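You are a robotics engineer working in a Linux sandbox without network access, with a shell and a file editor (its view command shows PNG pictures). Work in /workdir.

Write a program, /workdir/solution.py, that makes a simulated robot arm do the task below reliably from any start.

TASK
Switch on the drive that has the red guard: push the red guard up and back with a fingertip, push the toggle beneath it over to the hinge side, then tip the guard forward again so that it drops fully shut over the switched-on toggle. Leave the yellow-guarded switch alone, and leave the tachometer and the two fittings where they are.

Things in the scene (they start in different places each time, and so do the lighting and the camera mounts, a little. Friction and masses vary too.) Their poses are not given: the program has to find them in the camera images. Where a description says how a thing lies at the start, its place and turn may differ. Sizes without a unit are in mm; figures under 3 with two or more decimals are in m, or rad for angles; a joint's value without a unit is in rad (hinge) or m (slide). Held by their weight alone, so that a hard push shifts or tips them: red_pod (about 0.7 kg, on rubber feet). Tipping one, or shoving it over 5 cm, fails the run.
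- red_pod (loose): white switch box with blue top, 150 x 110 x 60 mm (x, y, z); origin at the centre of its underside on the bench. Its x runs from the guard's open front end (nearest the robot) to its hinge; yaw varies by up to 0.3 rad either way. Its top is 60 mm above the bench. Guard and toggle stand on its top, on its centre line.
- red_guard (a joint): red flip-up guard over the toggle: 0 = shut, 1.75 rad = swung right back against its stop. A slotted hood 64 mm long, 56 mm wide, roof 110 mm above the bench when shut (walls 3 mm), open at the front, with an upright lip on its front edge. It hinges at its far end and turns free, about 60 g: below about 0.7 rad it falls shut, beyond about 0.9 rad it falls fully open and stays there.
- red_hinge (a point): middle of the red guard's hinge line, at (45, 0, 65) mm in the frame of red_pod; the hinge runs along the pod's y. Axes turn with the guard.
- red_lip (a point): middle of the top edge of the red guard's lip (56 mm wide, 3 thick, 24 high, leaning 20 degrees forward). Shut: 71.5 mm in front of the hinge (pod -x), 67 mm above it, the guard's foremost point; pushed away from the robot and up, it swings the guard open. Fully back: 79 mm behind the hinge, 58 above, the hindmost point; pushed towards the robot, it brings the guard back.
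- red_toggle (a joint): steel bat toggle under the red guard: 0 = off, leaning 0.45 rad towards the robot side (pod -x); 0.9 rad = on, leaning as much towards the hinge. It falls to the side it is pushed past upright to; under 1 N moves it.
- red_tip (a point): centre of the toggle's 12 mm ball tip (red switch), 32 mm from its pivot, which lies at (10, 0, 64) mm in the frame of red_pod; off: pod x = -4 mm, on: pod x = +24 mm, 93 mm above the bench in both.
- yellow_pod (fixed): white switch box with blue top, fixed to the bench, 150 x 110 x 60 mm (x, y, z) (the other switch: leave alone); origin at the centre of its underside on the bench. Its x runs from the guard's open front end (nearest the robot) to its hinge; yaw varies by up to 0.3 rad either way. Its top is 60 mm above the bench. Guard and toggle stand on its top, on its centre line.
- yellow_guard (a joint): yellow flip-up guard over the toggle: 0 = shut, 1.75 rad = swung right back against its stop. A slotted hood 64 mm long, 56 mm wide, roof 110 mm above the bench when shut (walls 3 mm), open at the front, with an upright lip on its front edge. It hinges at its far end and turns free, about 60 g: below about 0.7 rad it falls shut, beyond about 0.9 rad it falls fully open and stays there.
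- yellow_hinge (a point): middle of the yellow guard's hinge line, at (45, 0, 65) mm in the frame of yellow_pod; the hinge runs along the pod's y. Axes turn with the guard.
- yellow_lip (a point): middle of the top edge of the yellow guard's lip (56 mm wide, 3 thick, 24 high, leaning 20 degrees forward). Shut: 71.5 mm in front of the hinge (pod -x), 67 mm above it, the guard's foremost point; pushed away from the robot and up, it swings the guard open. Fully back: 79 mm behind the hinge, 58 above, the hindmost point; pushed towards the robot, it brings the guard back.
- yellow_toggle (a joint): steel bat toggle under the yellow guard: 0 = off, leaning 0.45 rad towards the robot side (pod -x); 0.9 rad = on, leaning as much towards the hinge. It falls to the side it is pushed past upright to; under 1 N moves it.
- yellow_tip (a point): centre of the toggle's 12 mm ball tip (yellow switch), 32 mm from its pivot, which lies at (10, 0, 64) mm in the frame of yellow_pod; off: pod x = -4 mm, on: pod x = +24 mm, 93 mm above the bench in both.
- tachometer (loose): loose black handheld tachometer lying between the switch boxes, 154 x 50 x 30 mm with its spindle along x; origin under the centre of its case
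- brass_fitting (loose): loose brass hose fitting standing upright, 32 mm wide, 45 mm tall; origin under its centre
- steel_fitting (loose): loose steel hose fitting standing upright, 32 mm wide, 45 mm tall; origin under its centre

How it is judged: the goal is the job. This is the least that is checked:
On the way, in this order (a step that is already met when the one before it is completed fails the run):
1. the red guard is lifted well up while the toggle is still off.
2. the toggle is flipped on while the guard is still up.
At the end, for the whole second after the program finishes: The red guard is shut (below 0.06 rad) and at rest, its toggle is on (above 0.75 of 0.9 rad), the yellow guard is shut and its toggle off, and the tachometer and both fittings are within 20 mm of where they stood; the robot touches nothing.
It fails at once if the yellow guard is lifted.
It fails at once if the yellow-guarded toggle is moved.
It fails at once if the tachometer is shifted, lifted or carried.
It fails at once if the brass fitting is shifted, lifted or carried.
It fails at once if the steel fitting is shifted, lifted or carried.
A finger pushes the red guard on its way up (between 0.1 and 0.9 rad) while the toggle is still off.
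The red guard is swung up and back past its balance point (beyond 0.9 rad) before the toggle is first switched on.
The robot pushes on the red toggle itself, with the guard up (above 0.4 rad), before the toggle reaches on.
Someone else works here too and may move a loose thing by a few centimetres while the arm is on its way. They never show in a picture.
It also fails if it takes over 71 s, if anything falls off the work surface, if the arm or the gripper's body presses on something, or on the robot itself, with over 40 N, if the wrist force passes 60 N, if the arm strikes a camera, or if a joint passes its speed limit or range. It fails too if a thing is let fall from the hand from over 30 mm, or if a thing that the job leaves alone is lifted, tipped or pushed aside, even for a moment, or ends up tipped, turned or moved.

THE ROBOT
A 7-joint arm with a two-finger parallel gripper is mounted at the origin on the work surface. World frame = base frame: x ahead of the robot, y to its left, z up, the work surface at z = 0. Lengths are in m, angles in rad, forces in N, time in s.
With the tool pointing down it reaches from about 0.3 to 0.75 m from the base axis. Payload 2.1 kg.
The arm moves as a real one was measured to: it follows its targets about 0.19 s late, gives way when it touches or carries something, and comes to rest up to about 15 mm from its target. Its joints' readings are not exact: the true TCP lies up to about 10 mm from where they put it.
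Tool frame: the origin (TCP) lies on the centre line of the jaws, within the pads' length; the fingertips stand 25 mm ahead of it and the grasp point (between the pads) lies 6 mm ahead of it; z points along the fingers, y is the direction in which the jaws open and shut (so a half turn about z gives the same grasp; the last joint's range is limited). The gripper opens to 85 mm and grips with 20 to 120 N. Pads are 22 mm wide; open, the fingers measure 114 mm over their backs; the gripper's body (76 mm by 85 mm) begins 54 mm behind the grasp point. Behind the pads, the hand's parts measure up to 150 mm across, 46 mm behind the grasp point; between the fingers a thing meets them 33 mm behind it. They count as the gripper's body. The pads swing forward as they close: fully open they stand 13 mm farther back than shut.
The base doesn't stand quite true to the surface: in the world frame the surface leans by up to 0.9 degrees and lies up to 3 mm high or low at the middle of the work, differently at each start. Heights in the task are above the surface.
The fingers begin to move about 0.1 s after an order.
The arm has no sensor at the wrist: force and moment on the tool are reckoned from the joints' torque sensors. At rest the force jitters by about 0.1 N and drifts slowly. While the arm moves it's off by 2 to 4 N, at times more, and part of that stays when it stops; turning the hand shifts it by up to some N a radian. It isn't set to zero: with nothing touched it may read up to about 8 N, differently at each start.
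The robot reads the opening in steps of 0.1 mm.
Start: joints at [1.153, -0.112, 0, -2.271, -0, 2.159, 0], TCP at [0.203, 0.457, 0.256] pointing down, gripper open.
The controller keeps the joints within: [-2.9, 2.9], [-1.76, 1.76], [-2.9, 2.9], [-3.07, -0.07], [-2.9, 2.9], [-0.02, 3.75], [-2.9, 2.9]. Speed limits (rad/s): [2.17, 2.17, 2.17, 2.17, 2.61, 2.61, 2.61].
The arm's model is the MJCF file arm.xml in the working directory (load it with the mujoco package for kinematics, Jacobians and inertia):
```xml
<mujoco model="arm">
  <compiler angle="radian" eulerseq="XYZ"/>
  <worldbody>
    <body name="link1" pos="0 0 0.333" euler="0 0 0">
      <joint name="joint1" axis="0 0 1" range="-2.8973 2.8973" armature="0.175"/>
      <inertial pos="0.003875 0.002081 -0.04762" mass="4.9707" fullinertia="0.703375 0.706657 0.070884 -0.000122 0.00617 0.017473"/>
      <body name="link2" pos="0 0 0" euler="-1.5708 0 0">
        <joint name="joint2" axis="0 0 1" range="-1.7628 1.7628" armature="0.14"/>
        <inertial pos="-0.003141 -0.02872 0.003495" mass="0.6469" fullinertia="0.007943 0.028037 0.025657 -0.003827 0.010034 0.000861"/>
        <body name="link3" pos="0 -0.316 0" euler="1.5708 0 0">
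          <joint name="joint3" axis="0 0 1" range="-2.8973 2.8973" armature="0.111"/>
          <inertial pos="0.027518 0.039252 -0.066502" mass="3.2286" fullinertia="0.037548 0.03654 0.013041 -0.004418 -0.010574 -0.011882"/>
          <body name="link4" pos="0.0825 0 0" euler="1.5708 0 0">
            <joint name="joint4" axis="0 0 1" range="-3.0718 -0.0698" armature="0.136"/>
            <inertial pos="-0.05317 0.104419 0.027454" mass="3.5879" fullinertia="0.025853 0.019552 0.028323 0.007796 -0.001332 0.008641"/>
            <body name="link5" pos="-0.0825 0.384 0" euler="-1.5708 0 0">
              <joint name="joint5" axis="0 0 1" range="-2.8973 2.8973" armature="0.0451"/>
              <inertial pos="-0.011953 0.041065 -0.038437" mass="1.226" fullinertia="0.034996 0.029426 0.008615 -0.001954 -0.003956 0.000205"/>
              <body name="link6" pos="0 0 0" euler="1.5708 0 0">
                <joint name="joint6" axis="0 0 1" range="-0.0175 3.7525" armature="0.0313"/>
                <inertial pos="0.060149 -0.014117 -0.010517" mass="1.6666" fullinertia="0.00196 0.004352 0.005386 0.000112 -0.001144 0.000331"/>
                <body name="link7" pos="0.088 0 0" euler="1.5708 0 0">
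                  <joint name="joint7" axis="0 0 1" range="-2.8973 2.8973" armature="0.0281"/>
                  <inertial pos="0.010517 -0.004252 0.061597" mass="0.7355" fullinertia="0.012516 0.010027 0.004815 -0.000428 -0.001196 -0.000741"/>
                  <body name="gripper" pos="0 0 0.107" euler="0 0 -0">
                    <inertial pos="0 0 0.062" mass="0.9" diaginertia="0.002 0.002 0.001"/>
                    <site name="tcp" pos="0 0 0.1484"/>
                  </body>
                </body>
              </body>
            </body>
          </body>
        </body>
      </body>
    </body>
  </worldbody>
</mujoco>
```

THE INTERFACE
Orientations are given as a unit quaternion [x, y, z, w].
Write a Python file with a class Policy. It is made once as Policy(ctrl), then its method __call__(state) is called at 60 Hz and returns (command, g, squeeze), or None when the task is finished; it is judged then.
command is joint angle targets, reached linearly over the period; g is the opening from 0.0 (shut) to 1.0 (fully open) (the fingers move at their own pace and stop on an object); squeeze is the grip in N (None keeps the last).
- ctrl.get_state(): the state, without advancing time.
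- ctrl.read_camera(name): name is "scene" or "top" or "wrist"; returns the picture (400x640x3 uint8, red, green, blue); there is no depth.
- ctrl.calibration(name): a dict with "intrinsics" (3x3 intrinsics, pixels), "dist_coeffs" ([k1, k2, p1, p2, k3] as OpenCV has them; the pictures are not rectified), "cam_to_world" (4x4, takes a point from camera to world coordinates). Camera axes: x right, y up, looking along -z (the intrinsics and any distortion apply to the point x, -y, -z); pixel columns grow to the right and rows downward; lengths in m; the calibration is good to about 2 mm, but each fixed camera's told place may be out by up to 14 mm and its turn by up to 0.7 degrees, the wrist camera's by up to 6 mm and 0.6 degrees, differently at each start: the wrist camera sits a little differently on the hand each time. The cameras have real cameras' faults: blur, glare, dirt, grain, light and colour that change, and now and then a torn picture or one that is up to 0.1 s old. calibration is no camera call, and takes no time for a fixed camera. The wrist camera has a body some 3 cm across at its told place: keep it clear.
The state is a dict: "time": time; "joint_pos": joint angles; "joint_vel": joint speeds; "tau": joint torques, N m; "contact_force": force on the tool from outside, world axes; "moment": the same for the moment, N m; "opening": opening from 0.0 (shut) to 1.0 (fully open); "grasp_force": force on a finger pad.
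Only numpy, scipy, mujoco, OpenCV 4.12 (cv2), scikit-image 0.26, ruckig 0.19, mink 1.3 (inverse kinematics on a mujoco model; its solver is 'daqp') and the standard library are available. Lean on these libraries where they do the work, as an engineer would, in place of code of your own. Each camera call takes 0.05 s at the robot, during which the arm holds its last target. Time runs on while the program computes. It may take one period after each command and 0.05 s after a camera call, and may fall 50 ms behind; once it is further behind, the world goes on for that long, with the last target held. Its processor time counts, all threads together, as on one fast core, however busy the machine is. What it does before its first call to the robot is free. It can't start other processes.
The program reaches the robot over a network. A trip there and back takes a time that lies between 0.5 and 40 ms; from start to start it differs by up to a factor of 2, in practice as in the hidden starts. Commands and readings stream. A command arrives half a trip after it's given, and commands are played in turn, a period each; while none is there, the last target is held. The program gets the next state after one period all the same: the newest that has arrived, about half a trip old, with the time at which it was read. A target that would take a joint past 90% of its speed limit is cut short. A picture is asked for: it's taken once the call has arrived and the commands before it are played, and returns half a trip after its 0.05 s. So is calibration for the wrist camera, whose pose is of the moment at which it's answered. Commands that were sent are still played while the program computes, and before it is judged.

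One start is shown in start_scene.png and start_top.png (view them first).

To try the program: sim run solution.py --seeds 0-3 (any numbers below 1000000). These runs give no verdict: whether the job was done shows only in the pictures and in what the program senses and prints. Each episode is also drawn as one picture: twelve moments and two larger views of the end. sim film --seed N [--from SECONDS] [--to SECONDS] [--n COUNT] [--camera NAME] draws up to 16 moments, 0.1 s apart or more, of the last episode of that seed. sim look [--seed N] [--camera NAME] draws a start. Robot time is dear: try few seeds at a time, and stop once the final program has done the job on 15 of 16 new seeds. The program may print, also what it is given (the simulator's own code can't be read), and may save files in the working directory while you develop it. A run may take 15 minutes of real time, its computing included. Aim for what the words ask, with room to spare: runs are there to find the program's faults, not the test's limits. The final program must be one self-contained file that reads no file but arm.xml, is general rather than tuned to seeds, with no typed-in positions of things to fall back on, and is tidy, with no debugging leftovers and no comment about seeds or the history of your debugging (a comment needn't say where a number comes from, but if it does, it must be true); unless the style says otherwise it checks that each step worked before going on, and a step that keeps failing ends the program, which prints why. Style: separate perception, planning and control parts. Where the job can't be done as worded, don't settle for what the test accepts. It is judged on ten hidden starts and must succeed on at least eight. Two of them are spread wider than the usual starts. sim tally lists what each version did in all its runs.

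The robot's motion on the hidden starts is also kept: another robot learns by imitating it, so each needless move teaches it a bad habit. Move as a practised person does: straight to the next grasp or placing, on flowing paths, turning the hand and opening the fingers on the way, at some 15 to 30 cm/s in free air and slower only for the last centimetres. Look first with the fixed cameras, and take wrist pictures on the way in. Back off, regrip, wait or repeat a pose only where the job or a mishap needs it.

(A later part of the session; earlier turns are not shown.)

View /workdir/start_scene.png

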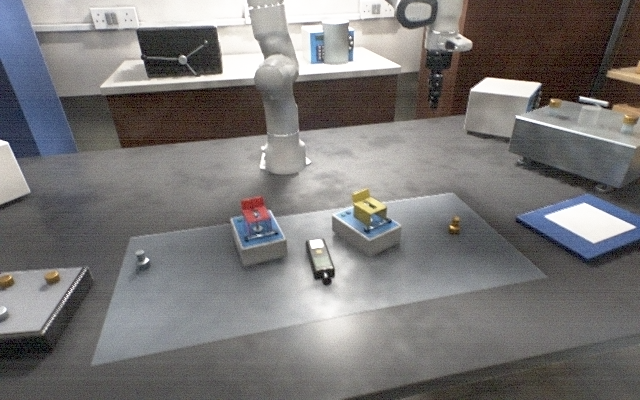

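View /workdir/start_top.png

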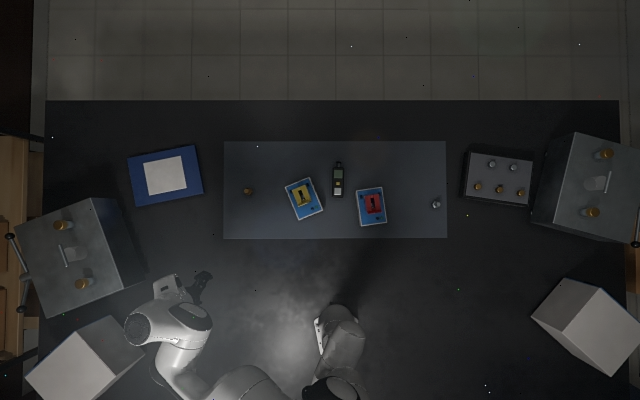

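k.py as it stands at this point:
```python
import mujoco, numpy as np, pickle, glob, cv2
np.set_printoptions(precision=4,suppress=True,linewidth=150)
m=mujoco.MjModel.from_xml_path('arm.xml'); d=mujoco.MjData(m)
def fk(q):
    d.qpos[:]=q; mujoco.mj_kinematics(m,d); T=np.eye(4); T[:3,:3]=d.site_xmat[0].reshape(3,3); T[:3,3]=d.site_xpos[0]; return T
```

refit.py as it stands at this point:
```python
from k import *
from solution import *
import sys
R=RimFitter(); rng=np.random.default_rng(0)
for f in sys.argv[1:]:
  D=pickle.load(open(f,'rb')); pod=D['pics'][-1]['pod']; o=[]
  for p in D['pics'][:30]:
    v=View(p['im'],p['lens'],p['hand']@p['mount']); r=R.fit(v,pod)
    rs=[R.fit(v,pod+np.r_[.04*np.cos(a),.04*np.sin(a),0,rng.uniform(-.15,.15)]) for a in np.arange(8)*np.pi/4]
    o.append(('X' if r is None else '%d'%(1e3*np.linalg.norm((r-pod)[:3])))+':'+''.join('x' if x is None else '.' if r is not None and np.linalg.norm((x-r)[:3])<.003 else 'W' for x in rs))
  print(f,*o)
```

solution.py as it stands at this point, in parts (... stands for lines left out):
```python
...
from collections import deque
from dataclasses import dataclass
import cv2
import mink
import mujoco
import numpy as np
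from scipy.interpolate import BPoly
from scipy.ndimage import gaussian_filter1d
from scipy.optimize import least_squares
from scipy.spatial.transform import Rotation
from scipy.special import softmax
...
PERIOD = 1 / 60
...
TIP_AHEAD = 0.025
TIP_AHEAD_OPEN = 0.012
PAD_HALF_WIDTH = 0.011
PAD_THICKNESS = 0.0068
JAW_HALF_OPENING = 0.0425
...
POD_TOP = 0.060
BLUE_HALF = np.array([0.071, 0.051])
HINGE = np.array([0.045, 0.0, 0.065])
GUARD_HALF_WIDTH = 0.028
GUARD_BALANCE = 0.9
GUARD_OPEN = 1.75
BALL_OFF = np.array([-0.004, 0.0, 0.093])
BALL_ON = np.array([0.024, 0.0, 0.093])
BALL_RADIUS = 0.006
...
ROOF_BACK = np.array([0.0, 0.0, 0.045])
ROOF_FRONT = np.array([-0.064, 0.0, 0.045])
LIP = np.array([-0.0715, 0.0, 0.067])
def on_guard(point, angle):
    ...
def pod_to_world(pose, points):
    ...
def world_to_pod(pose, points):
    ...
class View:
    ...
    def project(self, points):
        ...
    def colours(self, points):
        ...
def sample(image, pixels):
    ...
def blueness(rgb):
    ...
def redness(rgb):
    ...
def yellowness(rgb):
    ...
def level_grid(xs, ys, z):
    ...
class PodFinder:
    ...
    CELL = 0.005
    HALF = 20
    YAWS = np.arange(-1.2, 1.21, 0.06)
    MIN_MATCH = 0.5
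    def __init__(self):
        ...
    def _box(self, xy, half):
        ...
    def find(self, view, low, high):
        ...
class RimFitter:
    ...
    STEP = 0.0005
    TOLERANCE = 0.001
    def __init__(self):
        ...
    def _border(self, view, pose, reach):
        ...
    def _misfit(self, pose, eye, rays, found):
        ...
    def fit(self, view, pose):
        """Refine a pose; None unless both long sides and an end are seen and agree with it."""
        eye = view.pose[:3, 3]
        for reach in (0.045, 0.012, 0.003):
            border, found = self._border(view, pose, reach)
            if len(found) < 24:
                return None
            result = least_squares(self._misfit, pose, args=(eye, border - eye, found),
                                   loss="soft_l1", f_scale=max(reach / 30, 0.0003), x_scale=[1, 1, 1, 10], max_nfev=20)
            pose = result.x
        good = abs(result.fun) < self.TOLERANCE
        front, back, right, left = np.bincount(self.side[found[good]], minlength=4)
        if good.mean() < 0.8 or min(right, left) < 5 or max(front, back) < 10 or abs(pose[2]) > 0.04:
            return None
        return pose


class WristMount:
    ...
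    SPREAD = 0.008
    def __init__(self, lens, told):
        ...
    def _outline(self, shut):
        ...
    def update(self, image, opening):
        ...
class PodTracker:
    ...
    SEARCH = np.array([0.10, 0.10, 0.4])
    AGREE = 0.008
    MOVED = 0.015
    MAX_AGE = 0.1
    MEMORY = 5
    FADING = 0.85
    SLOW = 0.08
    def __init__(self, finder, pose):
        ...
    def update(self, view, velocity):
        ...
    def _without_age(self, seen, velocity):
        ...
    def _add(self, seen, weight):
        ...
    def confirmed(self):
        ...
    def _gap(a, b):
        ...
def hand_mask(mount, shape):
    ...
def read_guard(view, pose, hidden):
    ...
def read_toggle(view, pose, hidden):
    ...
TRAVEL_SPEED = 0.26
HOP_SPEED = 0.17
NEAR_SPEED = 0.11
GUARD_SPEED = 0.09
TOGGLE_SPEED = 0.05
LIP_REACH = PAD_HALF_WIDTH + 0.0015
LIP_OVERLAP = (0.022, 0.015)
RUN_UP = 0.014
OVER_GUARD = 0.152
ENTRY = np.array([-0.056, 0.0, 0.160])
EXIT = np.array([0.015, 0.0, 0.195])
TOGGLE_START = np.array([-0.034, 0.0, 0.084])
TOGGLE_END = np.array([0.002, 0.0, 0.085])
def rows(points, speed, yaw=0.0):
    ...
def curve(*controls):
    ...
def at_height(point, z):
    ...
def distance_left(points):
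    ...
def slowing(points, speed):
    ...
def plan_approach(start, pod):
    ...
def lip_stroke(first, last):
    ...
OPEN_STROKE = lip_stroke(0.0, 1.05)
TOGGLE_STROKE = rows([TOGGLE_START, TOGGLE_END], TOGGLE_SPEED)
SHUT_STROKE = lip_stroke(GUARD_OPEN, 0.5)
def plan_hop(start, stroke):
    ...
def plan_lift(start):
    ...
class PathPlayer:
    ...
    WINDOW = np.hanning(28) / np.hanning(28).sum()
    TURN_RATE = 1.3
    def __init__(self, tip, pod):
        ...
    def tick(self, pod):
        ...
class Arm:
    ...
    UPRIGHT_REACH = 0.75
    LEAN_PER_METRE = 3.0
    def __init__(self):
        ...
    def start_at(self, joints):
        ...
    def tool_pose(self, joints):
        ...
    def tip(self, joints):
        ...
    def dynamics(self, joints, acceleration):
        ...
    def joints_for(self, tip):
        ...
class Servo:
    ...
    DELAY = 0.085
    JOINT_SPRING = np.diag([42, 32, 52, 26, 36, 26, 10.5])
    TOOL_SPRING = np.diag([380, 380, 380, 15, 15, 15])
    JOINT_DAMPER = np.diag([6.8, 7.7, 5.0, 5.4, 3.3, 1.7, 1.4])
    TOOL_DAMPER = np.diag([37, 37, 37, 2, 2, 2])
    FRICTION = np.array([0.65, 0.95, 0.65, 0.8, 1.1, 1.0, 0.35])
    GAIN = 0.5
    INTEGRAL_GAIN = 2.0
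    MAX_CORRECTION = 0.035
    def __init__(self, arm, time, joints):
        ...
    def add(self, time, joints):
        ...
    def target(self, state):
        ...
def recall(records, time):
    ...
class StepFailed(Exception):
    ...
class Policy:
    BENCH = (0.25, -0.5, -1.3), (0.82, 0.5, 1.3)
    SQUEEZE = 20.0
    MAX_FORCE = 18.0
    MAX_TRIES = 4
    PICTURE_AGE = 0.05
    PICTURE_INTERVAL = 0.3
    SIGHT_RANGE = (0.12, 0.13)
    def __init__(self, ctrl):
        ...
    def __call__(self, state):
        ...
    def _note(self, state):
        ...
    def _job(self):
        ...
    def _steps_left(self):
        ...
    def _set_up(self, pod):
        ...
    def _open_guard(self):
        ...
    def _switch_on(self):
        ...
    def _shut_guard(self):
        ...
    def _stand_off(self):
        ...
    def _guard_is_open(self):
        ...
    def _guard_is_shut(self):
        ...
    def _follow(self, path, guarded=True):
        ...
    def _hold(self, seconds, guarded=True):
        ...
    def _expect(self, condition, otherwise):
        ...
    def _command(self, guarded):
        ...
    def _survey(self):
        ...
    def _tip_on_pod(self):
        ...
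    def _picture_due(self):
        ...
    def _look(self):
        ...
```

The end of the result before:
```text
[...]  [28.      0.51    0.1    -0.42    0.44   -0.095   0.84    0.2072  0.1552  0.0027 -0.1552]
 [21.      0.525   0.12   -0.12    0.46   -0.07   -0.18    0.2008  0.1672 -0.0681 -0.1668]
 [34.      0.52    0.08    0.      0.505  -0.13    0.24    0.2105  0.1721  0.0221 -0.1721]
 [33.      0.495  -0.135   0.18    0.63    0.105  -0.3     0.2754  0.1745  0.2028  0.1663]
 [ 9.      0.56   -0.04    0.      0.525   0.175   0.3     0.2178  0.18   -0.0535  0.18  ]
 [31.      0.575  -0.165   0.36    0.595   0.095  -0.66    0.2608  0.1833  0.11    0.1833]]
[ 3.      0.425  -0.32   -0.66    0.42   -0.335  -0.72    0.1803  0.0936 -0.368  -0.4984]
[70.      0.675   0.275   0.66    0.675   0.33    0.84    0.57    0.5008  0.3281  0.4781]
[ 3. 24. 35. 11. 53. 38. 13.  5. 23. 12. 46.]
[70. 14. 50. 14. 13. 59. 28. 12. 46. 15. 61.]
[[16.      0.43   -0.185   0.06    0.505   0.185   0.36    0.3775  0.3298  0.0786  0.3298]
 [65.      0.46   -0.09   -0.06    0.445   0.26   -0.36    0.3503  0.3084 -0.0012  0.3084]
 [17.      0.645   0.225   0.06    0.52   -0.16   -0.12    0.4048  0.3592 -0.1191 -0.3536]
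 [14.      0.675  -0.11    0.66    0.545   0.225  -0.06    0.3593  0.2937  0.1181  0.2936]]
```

```bash
cd /workdir; python -c "
from k import *
from solution import *
D=pickle.load(open('data/run_12077.pkl','rb')); R=RimFitter()
for i in (14,15):
  p=D['pics'][i]; v=View(p['im'],p['lens'],p['hand']@p['mount']); pod=D['pics'][-1]['pod']; eye=v.pose[:3,3]
  for reach in (.045,.012):
    b,f=R._border(v,pod,reach); e=R._misfit(pod,eye,b-eye,f)
    for k in range(4): print(i,reach,k,(e[R.side[f]==k]*1e3).round(1))
"
```

```text
14 0.045 0 []
14 0.045 1 [ -7.2 -28.4 -28.5  -0.    0.5   0.7   0.9   0.9   0.9   0.8   0.6   0.4  -0.2   0.1   0.2   0.2   0.2   0.2   0.2   0.2   0.1   0.1   0.1   0.1]
14 0.045 2 [-1.  -1.  -1.  -1.  -1.  -0.9 -1.  -0.9 -0.9 -1.  -0.9 -0.9 -0.9 -0.8 -0.8 -0.8 -1.3 -1.2 -1.1 -0.7]
14 0.045 3 [  0.4   0.4   0.4   0.4   0.5   0.5   0.6   0.6   0.7   0.7   0.8   0.8   0.7   0.6   0.6 -24.8 -24.5]
14 0.012 0 []
14 0.012 1 [-7.2 -5.  -2.7 -0.   0.5  0.7  0.9  0.9  0.9  0.8  0.6  0.4 -0.2  0.1  0.2  0.2  0.2  0.2  0.2  0.2  0.1  0.1  0.1  0.1]
14 0.012 2 [-1.  -1.  -1.  -1.  -1.  -0.9 -1.  -0.9 -0.9 -1.  -0.9 -0.9 -0.9 -0.8 -0.8 -0.8 -1.3 -1.2 -1.1 -0.7]
14 0.012 3 [0.4 0.4 0.4 0.4 0.5 0.5 0.6 0.6 0.7 0.7 0.8 0.8 0.7 0.6 0.6 0.9 0.8]
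15 0.045 0 []
15 0.045 1 [-29.9 -30.6 -31.1 -31.7 -35.1 -35.3 -35.3 -35.5 -35.6 -35.3 -33.5 -35.6 -35.5 -34.9 -35.  -34.9 -34.5  -2.2  -2.1  -2.   -2.   -2.   -2. ]
15 0.045 2 [ -1.5  -1.5  -1.5  -1.6  -1.4  -1.4  -1.4  -1.4  -1.4  -1.4  -1.3  -1.   -1.  -26.5 -26.4 -26.2]
15 0.045 3 [1.  1.  1.1 1.1 1.1 1.2 1.1 1.2 1.1 1.3 1.2 1.3 1.1 1.4 1.4 1.4]
15 0.012 0 []
15 0.012 1 [-2.2 -2.1 -2.  -2.  -2.  -2. ]
15 0.012 2 [-1.5 -1.5 -1.5 -1.6 -1.4 -1.4 -1.4 -1.4 -1.4 -1.4 -1.3 -1.  -1.  -1.  -0.9 -0.7]
15 0.012 3 [1.  1.  1.1 1.1 1.1 1.2 1.1 1.2 1.1 1.3 1.2 1.3 1.1 1.4 1.4 1.4]
```

```bash
cd /workdir; python - <<'E'
s=open('solution.py').read()
def rep(a,b):
    global s
    assert a in s,a
    s=s.replace(a,b)
rep('''        eye = view.pose[:3, 3]
        for reach in (0.045, 0.012, 0.003):
''','''        near = self._close_in(view, pose, (0.016, 0.003))
        return near if near is not None else self._close_in(view, pose, (0.045, 0.012, 0.003))

    def _close_in(self, view, pose, reaches):
        eye = view.pose[:3, 3]
        for reach in reaches:
''')
open('solution.py','w').write(s)
E
python refit.py data/run_12077.pkl; cat solution.py logger.txt > dev.py; sim run dev.py --seeds 1,6,11,12,14 | tee out.txt; for f in $(grep -o 'data/run.*pkl' out.txt); do echo $f; python show.py $f; cp z0.png ${f%.pkl}_0.png; cp z1.png ${f%.pkl}_1.png; done
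```

```text
data/run_12077.pkl 17:xxx.xxxx X:xxxxxxxx 19:..x.x... 3:........ 3:........ 3:........ 10:........ 1:........ 1:........ 5:....W.x. 13:x...W... 10:....W... 2:....W... 1:....W... 1:..xx.xx. X:xxWxWWWx X:xxxxxxxx 1:........ 2:........ 2:........
seed 1: ran (12.87 s, 0.25 s of it while the program computed)
  peaks (forces smoothed over 0.04 s; joint_speed as a share of its limit): {'wrist_N': 2.41, 'joint_speed': 0.32}
  printed:
    Done: the toggle is on and the red guard is shut.
    data/run_79158.pkl
seed 6: ran (16.38 s, 0.24 s of it while the program computed)
  peaks (forces smoothed over 0.04 s; joint_speed as a share of its limit): {'wrist_N': 2.39, 'joint_speed': 0.4}
  printed:
    At 4.1 s: the wrist camera does not find the red switch.
    Done: the toggle is on and the red guard is shut.
    data/run_73649.pkl
seed 11: ran (16.65 s, 0.33 s of it while the program computed)
  peaks (forces smoothed over 0.04 s; joint_speed as a share of its limit): {'wrist_N': 2.48, 'joint_speed': 0.43}
  printed:
    At 4.4 s: the wrist camera does not find the red switch.
    Done: the toggle is on and the red guard is shut.
    data/run_64215.pkl
seed 12: ran (17.95 s, 0.31 s of it while the program computed)
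  peaks (forces smoothed over 0.04 s; joint_speed as a share of its limit): {'wrist_N': 2.08, 'joint_speed': 0.5}
  printed:
    At 5.7 s: the wrist camera does not find the red switch.
    Done: the toggle is on and the red guard is shut.
    data/run_94060.pkl
seed 14: ran (13.23 s, 0.27 s of it while the program computed)
  peaks (forces smoothed over 0.04 s; joint_speed as a share of its limit): {'wrist_N': 2.04, 'joint_speed': 0.36}
  printed:
    Done: the toggle is on and the red guard is shut.
    data/run_83518.pkl
seed 1 drawn, picture: /workdir/pics/film_13_1.png
seed 6 drawn, picture: /workdir/pics/film_13_6.png
seed 11 drawn, picture: /workdir/pics/film_13_11.png
seed 12 drawn, picture: /workdir/pics/film_13_12.png
seed 14 drawn, picture: /workdir/pics/film_13_14.png
5 run
data/run_79158.pkl
2.77 tip [ -1.7 125.1 226. ] seen [ 428.9 -158.    -0.8  452.8] mount [-3.9 -4.8  1.8] 0.0 None
3.1 tip [-23.9  68.6 221.8] seen [ 432.1 -179.2   -4.6  437.1] mount [-3.9 -4.8  1.7] 0.0 None
3.43 tip [-60.5 -10.4 191.8] seen [ 432.1 -156.8   -3.9  459.7] mount [-3.9 -4.8  1.8] 0.0 None
3.77 tip [-53.1  -0.5 151.6] seen [ 430.8 -155.3   -0.9  461.3] mount [-3.9 -4.8  1.7] 0.0 None
4.1 tip [-51.3   0.9 118.8] seen [ 430.  -155.7    0.2  460.3] mount [-3.9 -4.8  1.8] 0.0 None
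4.43 tip [-46.5  -0.3  99.9] seen [ 430.  -155.4    2.3  464.2] mount [-3.9 -4.8  1.8] 0.0 None
4.77 tip [-23.5  -0.4 126.9] seen [ 430.2 -154.6    1.7  460.9] mount [-3.9 -4.8  1.8] 0.0 None
5.1 tip [  0.1   0.3 142. ] seen [ 429.9 -154.1    0.8  459. ] mount [-3.9 -4.8  1.7] 0.5 None
5.43 tip [ 29.8  -0.8 149. ] seen [ 429.2 -153.4    0.1  458.4] mount [-3.9 -4.8  1.7] 0.75 None
5.77 tip [ 48.5  -2.3 149.6] seen [ 429.  -152.6    0.5  457.9] mount [-3.9 -4.8  1.7] 1.25 False
6.1 tip [ -6.1  -1.1 150.9] seen [ 429.2 -153.1   -0.3  460.4] mount [-3.9 -4.8  1.7] 1.75 False
6.43 tip [-31.3   1.9 119.2] seen [ 429.9 -154.9    0.5  459.8] mount [-3.9 -4.8  1.7] 1.75 False
7.87 tip [  4.7  -0.8 110.5] seen [ 428.5 -154.     0.6  459.4] mount [-3.9 -4.8  1.7] 1.75 None
8.18 tip [ 35.2   1.4 150.7] seen [ 429.4 -153.1   -0.2  461.9] mount [-3.9 -4.8  1.7] 1.75 True
8.5 tip [ 89.1  -0.2 151.1] seen [ 428.2 -151.6   -0.7  461.7] mount [-3.9 -4.8  1.7] 1.75 True
9.87 tip [115.6  -1.6 128.6] seen None mount [-3.9 -4.8  1.7] 1.75 True
10.18 tip [ 90.7  -1.1 142.5] seen None mount [-3.9 -4.8  1.7] 1.75 True
10.5 tip [ 60.3   1.2 146.8] seen None mount [-3.9 -4.8  1.7] 1.75 True
10.82 tip [ 32.7   0.7 144.5] seen [ 429.  -152.8    0.3  458.5] mount [-3.9 -4.8  1.7] 0.625 True
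11.13 tip [ 17.4   0.9 180.8] seen [ 429.4 -153.5    0.3  460.3] mount [-3.9 -4.8  1.7] 0.125 True
11.45 tip [ 14.6   2.  198.4] seen [ 429.4 -153.6   -0.3  461.1] mount [-3.9 -4.8  1.7] 0.0 True
data/run_73649.pkl
1.88 tip [-105.1   37.2  224.3] seen None mount [-1.5  1.1  5.5] None None
2.21 tip [-63.3   7.4 203.6] seen None mount [-1.5  1.1  5.5] None None
2.54 tip [-57.2   1.2 164.4] seen None mount [-1.5  1.1  5.5] None None
2.88 tip [-57.1   1.2 158.8] seen None mount [-1.5  1.2  5.5] None None
3.21 tip [-56.9   1.4 159.1] seen None mount [-1.5  1.2  5.5] None None
3.54 tip [-56.5   1.3 159.3] seen None mount [-1.5  1.2  5.5] None None
3.88 tip [-56.    0.9 159.4] seen None mount [-1.5  1.2  5.5] None None
4.21 tip [-55.7   0.7 159.5] seen None mount [-1.5  1.2  5.5] None None
4.54 tip [-54.8   1.3 179.2] seen None mount [-1.5  1.2  5.5] None None
4.88 tip [-45.2  -9.2 195.4] seen [ 525.1  183.5    1.  -202.1] mount [-1.6  1.2  5.5] 0.0 None
5.21 tip [ 25.5  -1.  195.1] seen [ 525.1  185.3    0.3 -201.4] mount [-1.5  1.2  5.5] 0.0 None
5.54 tip [ 60.9  -2.  197.4] seen [ 522.2  186.6    0.4 -201. ] mount [-1.5  1.2  5.5] 0.0 None
5.88 tip [ 55.4  -0.7 194.3] seen [ 522.   186.5    0.7 -200.8] mount [-1.5  1.1  5.5] 0.0 None
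6.21 tip [ 54.2  -0.3 194. ] seen [ 522.1  186.4    0.8 -201.1] mount [-1.5  1.1  5.5] 0.0 None
6.54 tip [ 26.4   2.7 196.8] seen [ 522.   186.1    0.4 -200.9] mount [-1.5  1.1  5.5] 0.0 None
6.88 tip [-39.7  -0.7 192.1] seen [ 521.9  184.5    1.  -201.7] mount [-1.5  1.2  5.5] 0.0 None
7.21 tip [-57.1  -2.1 159.5] seen [ 523.   183.7    0.8 -201.7] mount [-1.5  1.2  5.5] 0.0 None
7.54 tip [-55.2   1.3 123.8] seen [ 522.3  183.6    1.6 -201.7] mount [-1.5  1.2  5.5] 0.0 None
7.88 tip [-51.4   0.4  98. ] seen [ 522.2  183.4    3.2 -203.1] mount [-1.5  1.2  5.5] 0.0 None
8.19 tip [-29.4   0.3 118.5] seen [ 521.5  184.1    2.3 -201. ] mount [-1.5  1.2  5.5] 0.0 None
8.51 tip [ -9.6  -0.3 136.6] seen [ 522.4  184.6    2.4 -200.5] mount [-1.5  1.2  5.5] 0.375 None
8.82 tip [ 17.6  -0.8 147.1] seen [ 522.6  185.1    2.4 -202. ] mount [-1.5  1.2  5.5] 0.625 None
9.14 tip [ 45.9  -0.4 147.4] seen [ 522.4  185.9    1.7 -201.5] mount [-1.5  1.2  5.5] 1.0 False
9.46 tip [ 27.7   2.4 152. ] seen [ 522.4  185.6    1.  -201.3] mount [-1.5  1.1  5.5] 1.75 False
9.77 tip [-24.1  -0.8 144. ] seen [ 522.7  184.5    1.2 -200.9] mount [-1.5  1.1  5.5] 1.75 False
10.09 tip [-33.9  -1.9 102.8] seen [ 522.   184.4    1.6 -201.9] mount [-1.5  1.1  5.5] 1.75 False
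11.36 tip [  5.4   1.5 110.5] seen [ 521.2  185.     1.8 -200.3] mount [-1.5  1.1  5.5] 1.75 None
11.67 tip [ 34.3  -1.8 150. ] seen [ 522.6  185.6    1.6 -201.1] mount [-1.5  1.1  5.5] 1.75 True
11.99 tip [ 88.6  -0.3 150.7] seen [ 522.7  186.7    0.7 -201. ] mount [-1.5  1.   5.6] 1.75 True
13.39 tip [114.7   1.7 130.8] seen None mount [-1.5  1.   5.6] 1.75 True
13.71 tip [ 87.4  -0.1 142. ] seen None mount [-1.5  1.   5.6] 1.75 True
14.02 tip [ 59.5  -0.4 147.1] seen None mount [-1.5  1.   5.6] 1.75 True
14.34 tip [ 31.5  -1.3 145. ] seen [ 522.7  185.8    1.9 -200.6] mount [-1.5  1.   5.6] 0.625 True
14.66 tip [ 16.3  -1.2 182.9] seen [ 522.5  185.7    1.8 -201.3] mount [-1.5  1.   5.6] 0.0 True
14.97 tip [ 13.8  -1.  197.7] seen [ 522.7  185.7    1.8 -200.9] mount [-1.5  1.   5.6] 0.0 True
data/run_64215.pkl
2.23 tip [-103.6    0.8  221.7] seen None mount [-5.5  0.8  0.2] None None
2.55 tip [-63.3   1.  195.6] seen None mount [-5.5  0.8  0.2] None None
2.88 tip [-57.6   0.2 161.9] seen None mount [-5.5  0.8  0.2] None None
3.2 tip [-57.6   0.2 159.4] seen None mount [-5.5  0.8  0.2] None None
3.53 tip [-57.4   0.4 159.7] seen None mount [-5.5  0.8  0.2] None None
3.85 tip [-57.    0.4 160. ] seen None mount [-5.5  0.8  0.2] None None
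4.16 tip [-56.5   0.3 160.1] seen None mount [-5.5  0.8  0.2] None None
4.49 tip [-56.3   0.3 160.2] seen None mount [-5.5  0.8  0.2] None None
4.83 tip [-55.3   1.7 178.5] seen None mount [-5.5  0.8  0.2] None None
5.16 tip [-40.2 -19.4 202. ] seen [ 606.1  160.    -6.6 -667.8] mount [-5.5  0.8  0.2] 0.0 None
5.49 tip [ 26.9  -2.9 196.3] seen [ 607.1  162.    -6.1 -671.5] mount [-5.5  0.8  0.2] 0.0 None
5.83 tip [ 61.5  -0.5 194.2] seen [ 604.5  164.    -5.4 -670.5] mount [-5.5  0.8  0.2] 0.0 None
6.15 tip [ 56.9   1.5 195.1] seen [ 604.4  163.8   -5.6 -671.5] mount [-5.5  0.8  0.2] 0.0 None
6.48 tip [ 55.5   1.7 195.2] seen [ 604.3  163.8   -5.6 -671.4] mount [-5.5  0.8  0.2] 0.0 None
6.8 tip [ 25.6   2.  195.1] seen [ 604.6  164.1   -5.5 -671.1] mount [-5.5  0.8  0.2] 0.0 None
7.12 tip [-36.7  -1.6 193. ] seen [ 604.2  161.5   -5.6 -673. ] mount [-5.5  0.8  0.2] 0.0 None
7.45 tip [-56.8  -3.3 162.2] seen [ 604.1  160.2   -6.1 -669.9] mount [-5.5  0.8  0.2] 0.0 None
7.78 tip [-56.7   0.8 128.8] seen [ 602.7  160.1   -5.7 -671.7] mount [-5.5  0.8  0.2] 0.0 None
8.11 tip [-50.5   0.1  99.3] seen [ 602.4  159.5   -4.7 -673.9] mount [-5.5  0.8  0.2] 0.0 None
8.42 tip [-29.2   1.3 118.9] seen [ 602.3  160.8   -5.  -669.8] mount [-5.5  0.8  0.2] 0.0 None
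8.74 tip [ -9.4  -1.4 136.8] seen [ 603.4  161.1   -4.9 -668.9] mount [-5.5  0.8  0.2] 0.25 None
9.06 tip [ 17.1  -1.5 147. ] seen [ 603.5  162.1   -4.3 -673.1] mount [-5.5  0.8  0.2] 0.625 None
9.38 tip [ 46.3  -1.3 146.9] seen [ 604.3  162.4   -4.3 -672.6] mount [-5.5  0.8  0.2] 1.125 False
9.68 tip [ 27.    4.2 151.7] seen [ 603.8  162.6   -5.1 -672.2] mount [-5.5  0.8  0.2] 1.625 False
9.99 tip [-21.6  -0.3 145.6] seen [ 603.3  161.2   -6.1 -670.4] mount [-5.5  0.8  0.2] 1.625 False
10.3 tip [-32.8  -2.5 105.5] seen [ 602.6  160.7   -4.9 -670.4] mount [-5.5  0.8  0.2] 1.625 False
11.61 tip [  5.6   2.5 112.1] seen [ 602.7  161.1   -4.9 -670.3] mount [-5.5  0.8  0.2] 1.625 None
11.92 tip [ 37.2  -2.1 151.3] seen [ 604.1  161.9   -5.  -672.9] mount [-5.5  0.8  0.2] 1.75 True
12.22 tip [ 87.6  -0.7 150.3] seen [ 604.5  163.1   -6.  -675.3] mount [-5.5  0.8  0.2] 1.75 True
13.61 tip [115.4   0.  129.8] seen [ 604.2  163.8   -5.8 -667. ] mount [-5.5  0.8  0.2] 1.625 True
13.92 tip [ 88.4  -0.8 142.3] seen [ 604.2  163.3   -6.1 -667.7] mount [-5.5  0.8  0.2] 1.375 True
14.24 tip [ 59.8  -0.5 147.6] seen [ 603.9  163.1   -6.2 -667.9] mount [-5.5  0.8  0.2] 1.0 True
14.56 tip [ 32.1  -0.3 145.3] seen [ 603.3  162.7   -4.4 -671.9] mount [-5.5  0.8  0.2] 0.625 True
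14.88 tip [ 16.9  -1.2 183.2] seen [ 604.7  162.1   -5.8 -673.2] mount [-5.5  0.8  0.2] 0.0 True
15.18 tip [ 14.   -0.9 197.7] seen [ 604.1  162.3   -5.8 -672.7] mount [-5.5  0.8  0.2] 0.0 True
data/run_94060.pkl
3.42 tip [-106.    44.3  221.5] seen None mount [ 0.8 -0.8  4.6] None None
3.75 tip [-67.4  10.8 202. ] seen None mount [ 0.8 -0.8  4.5] None None
4.08 tip [-56.8   1.9 166.2] seen None mount [ 0.8 -0.8  4.5] None None
4.4 tip [-57.    1.9 159.8] seen None mount [ 0.8 -0.8  4.5] None None
4.73 tip [-56.9   1.9 160. ] seen None mount [ 0.8 -0.8  4.5] None None
5.06 tip [-56.5   1.3 160.3] seen None mount [ 0.8 -0.8  4.5] None None
5.38 tip [-56.3   0.9 160.4] seen None mount [ 0.7 -0.8  4.4] None None
5.71 tip [-56.1   0.6 160.5] seen None mount [ 0.7 -0.9  4.4] None None
6.03 tip [-55.    0.6 172.4] seen None mount [ 0.7 -0.9  4.3] None None
6.37 tip [-38.2  -0.7 195.6] seen None mount [ 0.6 -1.   4.1] None None
6.69 tip [  8.8   6.6 190.1] seen [ 589.5 -274.     4.6 -582.2] mount [ 0.7 -0.8  4.5] 0.0 None
7.02 tip [ 51.    1.3 195.5] seen [ 592.5 -275.9    4.7 -588.3] mount [ 0.8 -0.8  4.6] 0.0 None
7.34 tip [ 59.5  -3.2 196.3] seen [ 589.6 -272.2    4.  -581. ] mount [ 0.8 -0.8  4.6] 0.0 None
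7.67 tip [ 57.6  -0.7 195.2] seen [ 589.9 -272.2    3.4 -580.9] mount [ 0.8 -0.8  4.7] 0.0 None
8.01 tip [ 47.3   0.4 195.9] seen [ 589.9 -272.2    4.1 -580.3] mount [ 0.8 -0.8  4.7] 0.0 None
8.32 tip [-17.6   1.5 195.3] seen [ 589.7 -274.5    4.2 -582.4] mount [ 0.8 -0.8  4.7] 0.0 None
8.62 tip [-59.   -1.  175.3] seen [ 588.9 -275.9    3.6 -582.4] mount [ 0.8 -0.8  4.7] 0.125 None
8.94 tip [-57.2  -0.7 141.6] seen [ 588.3 -275.5    4.  -582.6] mount [ 0.8 -0.8  4.7] 0.125 None
9.26 tip [-56.2   2.6 107.7] seen [ 588.  -275.3    3.9 -581.7] mount [ 0.8 -0.8  4.7] 0.125 None
9.57 tip [-41.6   1.3 107.7] seen [ 588.1 -274.9    4.6 -580.4] mount [ 0.8 -0.8  4.7] 0.125 None
9.88 tip [-20.9  -0.  128.7] seen [ 588.2 -274.4    4.4 -583. ] mount [ 0.8 -0.8  4.7] 0.125 None
10.18 tip [  1.9   0.1 142.1] seen [ 588.7 -273.8    4.4 -581.8] mount [ 0.8 -0.8  4.7] 0.625 None
10.5 tip [ 30.7  -0.3 148.6] seen [ 589.1 -272.9    4.7 -584.7] mount [ 0.8 -0.8  4.7] 0.875 None
10.81 tip [ 51.3  -1.3 148.1] seen [ 589.4 -272.2    4.8 -584.5] mount [ 0.8 -0.8  4.7] 1.25 False
11.12 tip [ 11.9   0.4 153. ] seen [ 589.5 -273.3    5.  -581.9] mount [ 0.8 -0.8  4.7] 1.75 False
11.42 tip [-32.7  -0.2 130. ] seen [ 588.7 -274.8    4.2 -583.5] mount [ 0.8 -0.8  4.7] 1.75 False
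12.91 tip [  6.4   0.9 110.4] seen [ 588.3 -273.3    4.8 -583.1] mount [ 0.8 -0.8  4.7] 1.75 None
13.22 tip [ 32.9  -1.2 150.4] seen [ 588.8 -273.3    4.8 -579.4] mount [ 0.8 -0.8  4.7] 1.75 None
13.53 tip [ 86.   -1.4 151. ] seen [ 589.6 -271.4    3.5 -580.3] mount [ 0.8 -0.8  4.7] 1.75 True
14.92 tip [114.9  -1.2 129.4] seen None mount [ 0.8 -0.8  4.7] 1.75 True
15.24 tip [ 91.8   0.2 141.8] seen None mount [ 0.8 -0.8  4.7] 1.75 True
15.56 tip [ 61.3   0.1 147.9] seen None mount [ 0.8 -0.8  4.7] 1.75 True
15.87 tip [ 32.8  -0.8 145.6] seen [ 589.3 -272.6    4.4 -582.8] mount [ 0.8 -0.8  4.7] 0.625 True
16.19 tip [ 15.8  -0.8 182.4] seen [ 589.5 -273.5    4.5 -582.1] mount [ 0.8 -0.8  4.7] 0.0 True
16.51 tip [ 10.4  -0.1 196. ] seen [ 589.6 -273.7    5.2 -581. ] mount [ 0.8 -0.8  4.7] 0.0 True
data/run_83518.pkl
3.05 tip [-38.3 111.8 226.6] seen None mount [-4.   0.8  1.7] None None
3.38 tip [-52.8  59.  218.8] seen [ 660.7 -111.1   -0.7  672.2] mount [-3.9  0.8  1.8] 0.0 None
3.71 tip [-57.5  17.  195.2] seen [ 669.  -120.2   -9.8  652. ] mount [-3.9  0.8  1.7] 0.0 None
4.04 tip [-54.7  -8.7 140. ] seen [ 660.2 -109.4    0.1  673.5] mount [-3.9  0.8  1.8] 0.0 None
4.38 tip [-51.6  -3.7 109.8] seen [ 658.8 -108.5    1.3  675.4] mount [-3.9  0.8  1.8] 0.0 None
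4.77 tip [-45.9   0.4 102.6] seen [ 658.3 -109.3    2.   676.5] mount [-3.9  0.8  1.8] 0.0 None
5.09 tip [-26.9   1.  124.2] seen [ 658.3 -109.1    1.8  671.8] mount [-3.9  0.8  1.8] 0.0 None
5.42 tip [ -2.5   0.5 140.5] seen [ 657.9 -108.7    1.8  669. ] mount [-3.9  0.8  1.8] 0.5 None
5.76 tip [ 26.4   0.  148.2] seen [ 657.3 -107.8    1.9  669.7] mount [-3.9  0.8  1.8] 0.875 None
6.08 tip [ 50.3  -1.3 148. ] seen [ 657.2 -107.1    2.1  669.1] mount [-3.9  0.8  1.8] 1.25 False
6.41 tip [  5.5  -6.  151.6] seen [ 658.  -107.3    1.3  671. ] mount [-3.9  0.8  1.8] 1.75 False
6.74 tip [-31.    2.2 125.9] seen [ 658.7 -108.7    1.2  671. ] mount [-3.9  0.8  1.8] 1.75 False
8.22 tip [  5.6  -1.5 113.2] seen [ 657.4 -107.9    1.9  669.1] mount [-3.9  0.8  1.8] 1.75 None
8.54 tip [ 37.2   2.6 150.2] seen [ 657.4 -107.5    1.6  672.2] mount [-3.9  0.8  1.8] 1.75 True
8.85 tip [ 88.8   0.6 151.5] seen [ 655.7 -106.3    1.1  673.2] mount [-3.9  0.8  1.8] 1.75 True
10.21 tip [118.   -2.3 127.6] seen [ 634.5 -121.7   -3.9  673.6] mount [-3.9  0.8  1.8] 1.75 True
10.52 tip [ 91.2  -1.3 142.1] seen None mount [-3.9  0.8  1.8] 1.75 True
10.84 tip [ 62.9   0.3 147.3] seen None mount [-3.9  0.8  1.8] 1.75 True
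11.15 tip [ 35.5   0.  145.3] seen [ 655.3 -108.3    1.   668.8] mount [-3.9  0.8  1.8] 0.75 True
11.46 tip [ 18.5   0.9 175.1] seen [ 657.9 -107.6    1.6  671.6] mount [-3.9  0.8  1.8] 0.0 True
11.77 tip [ 12.2   3.8 197.3] seen [ 658.1 -107.9    1.3  672.1] mount [-3.9  0.8  1.8] 0.0 True
```

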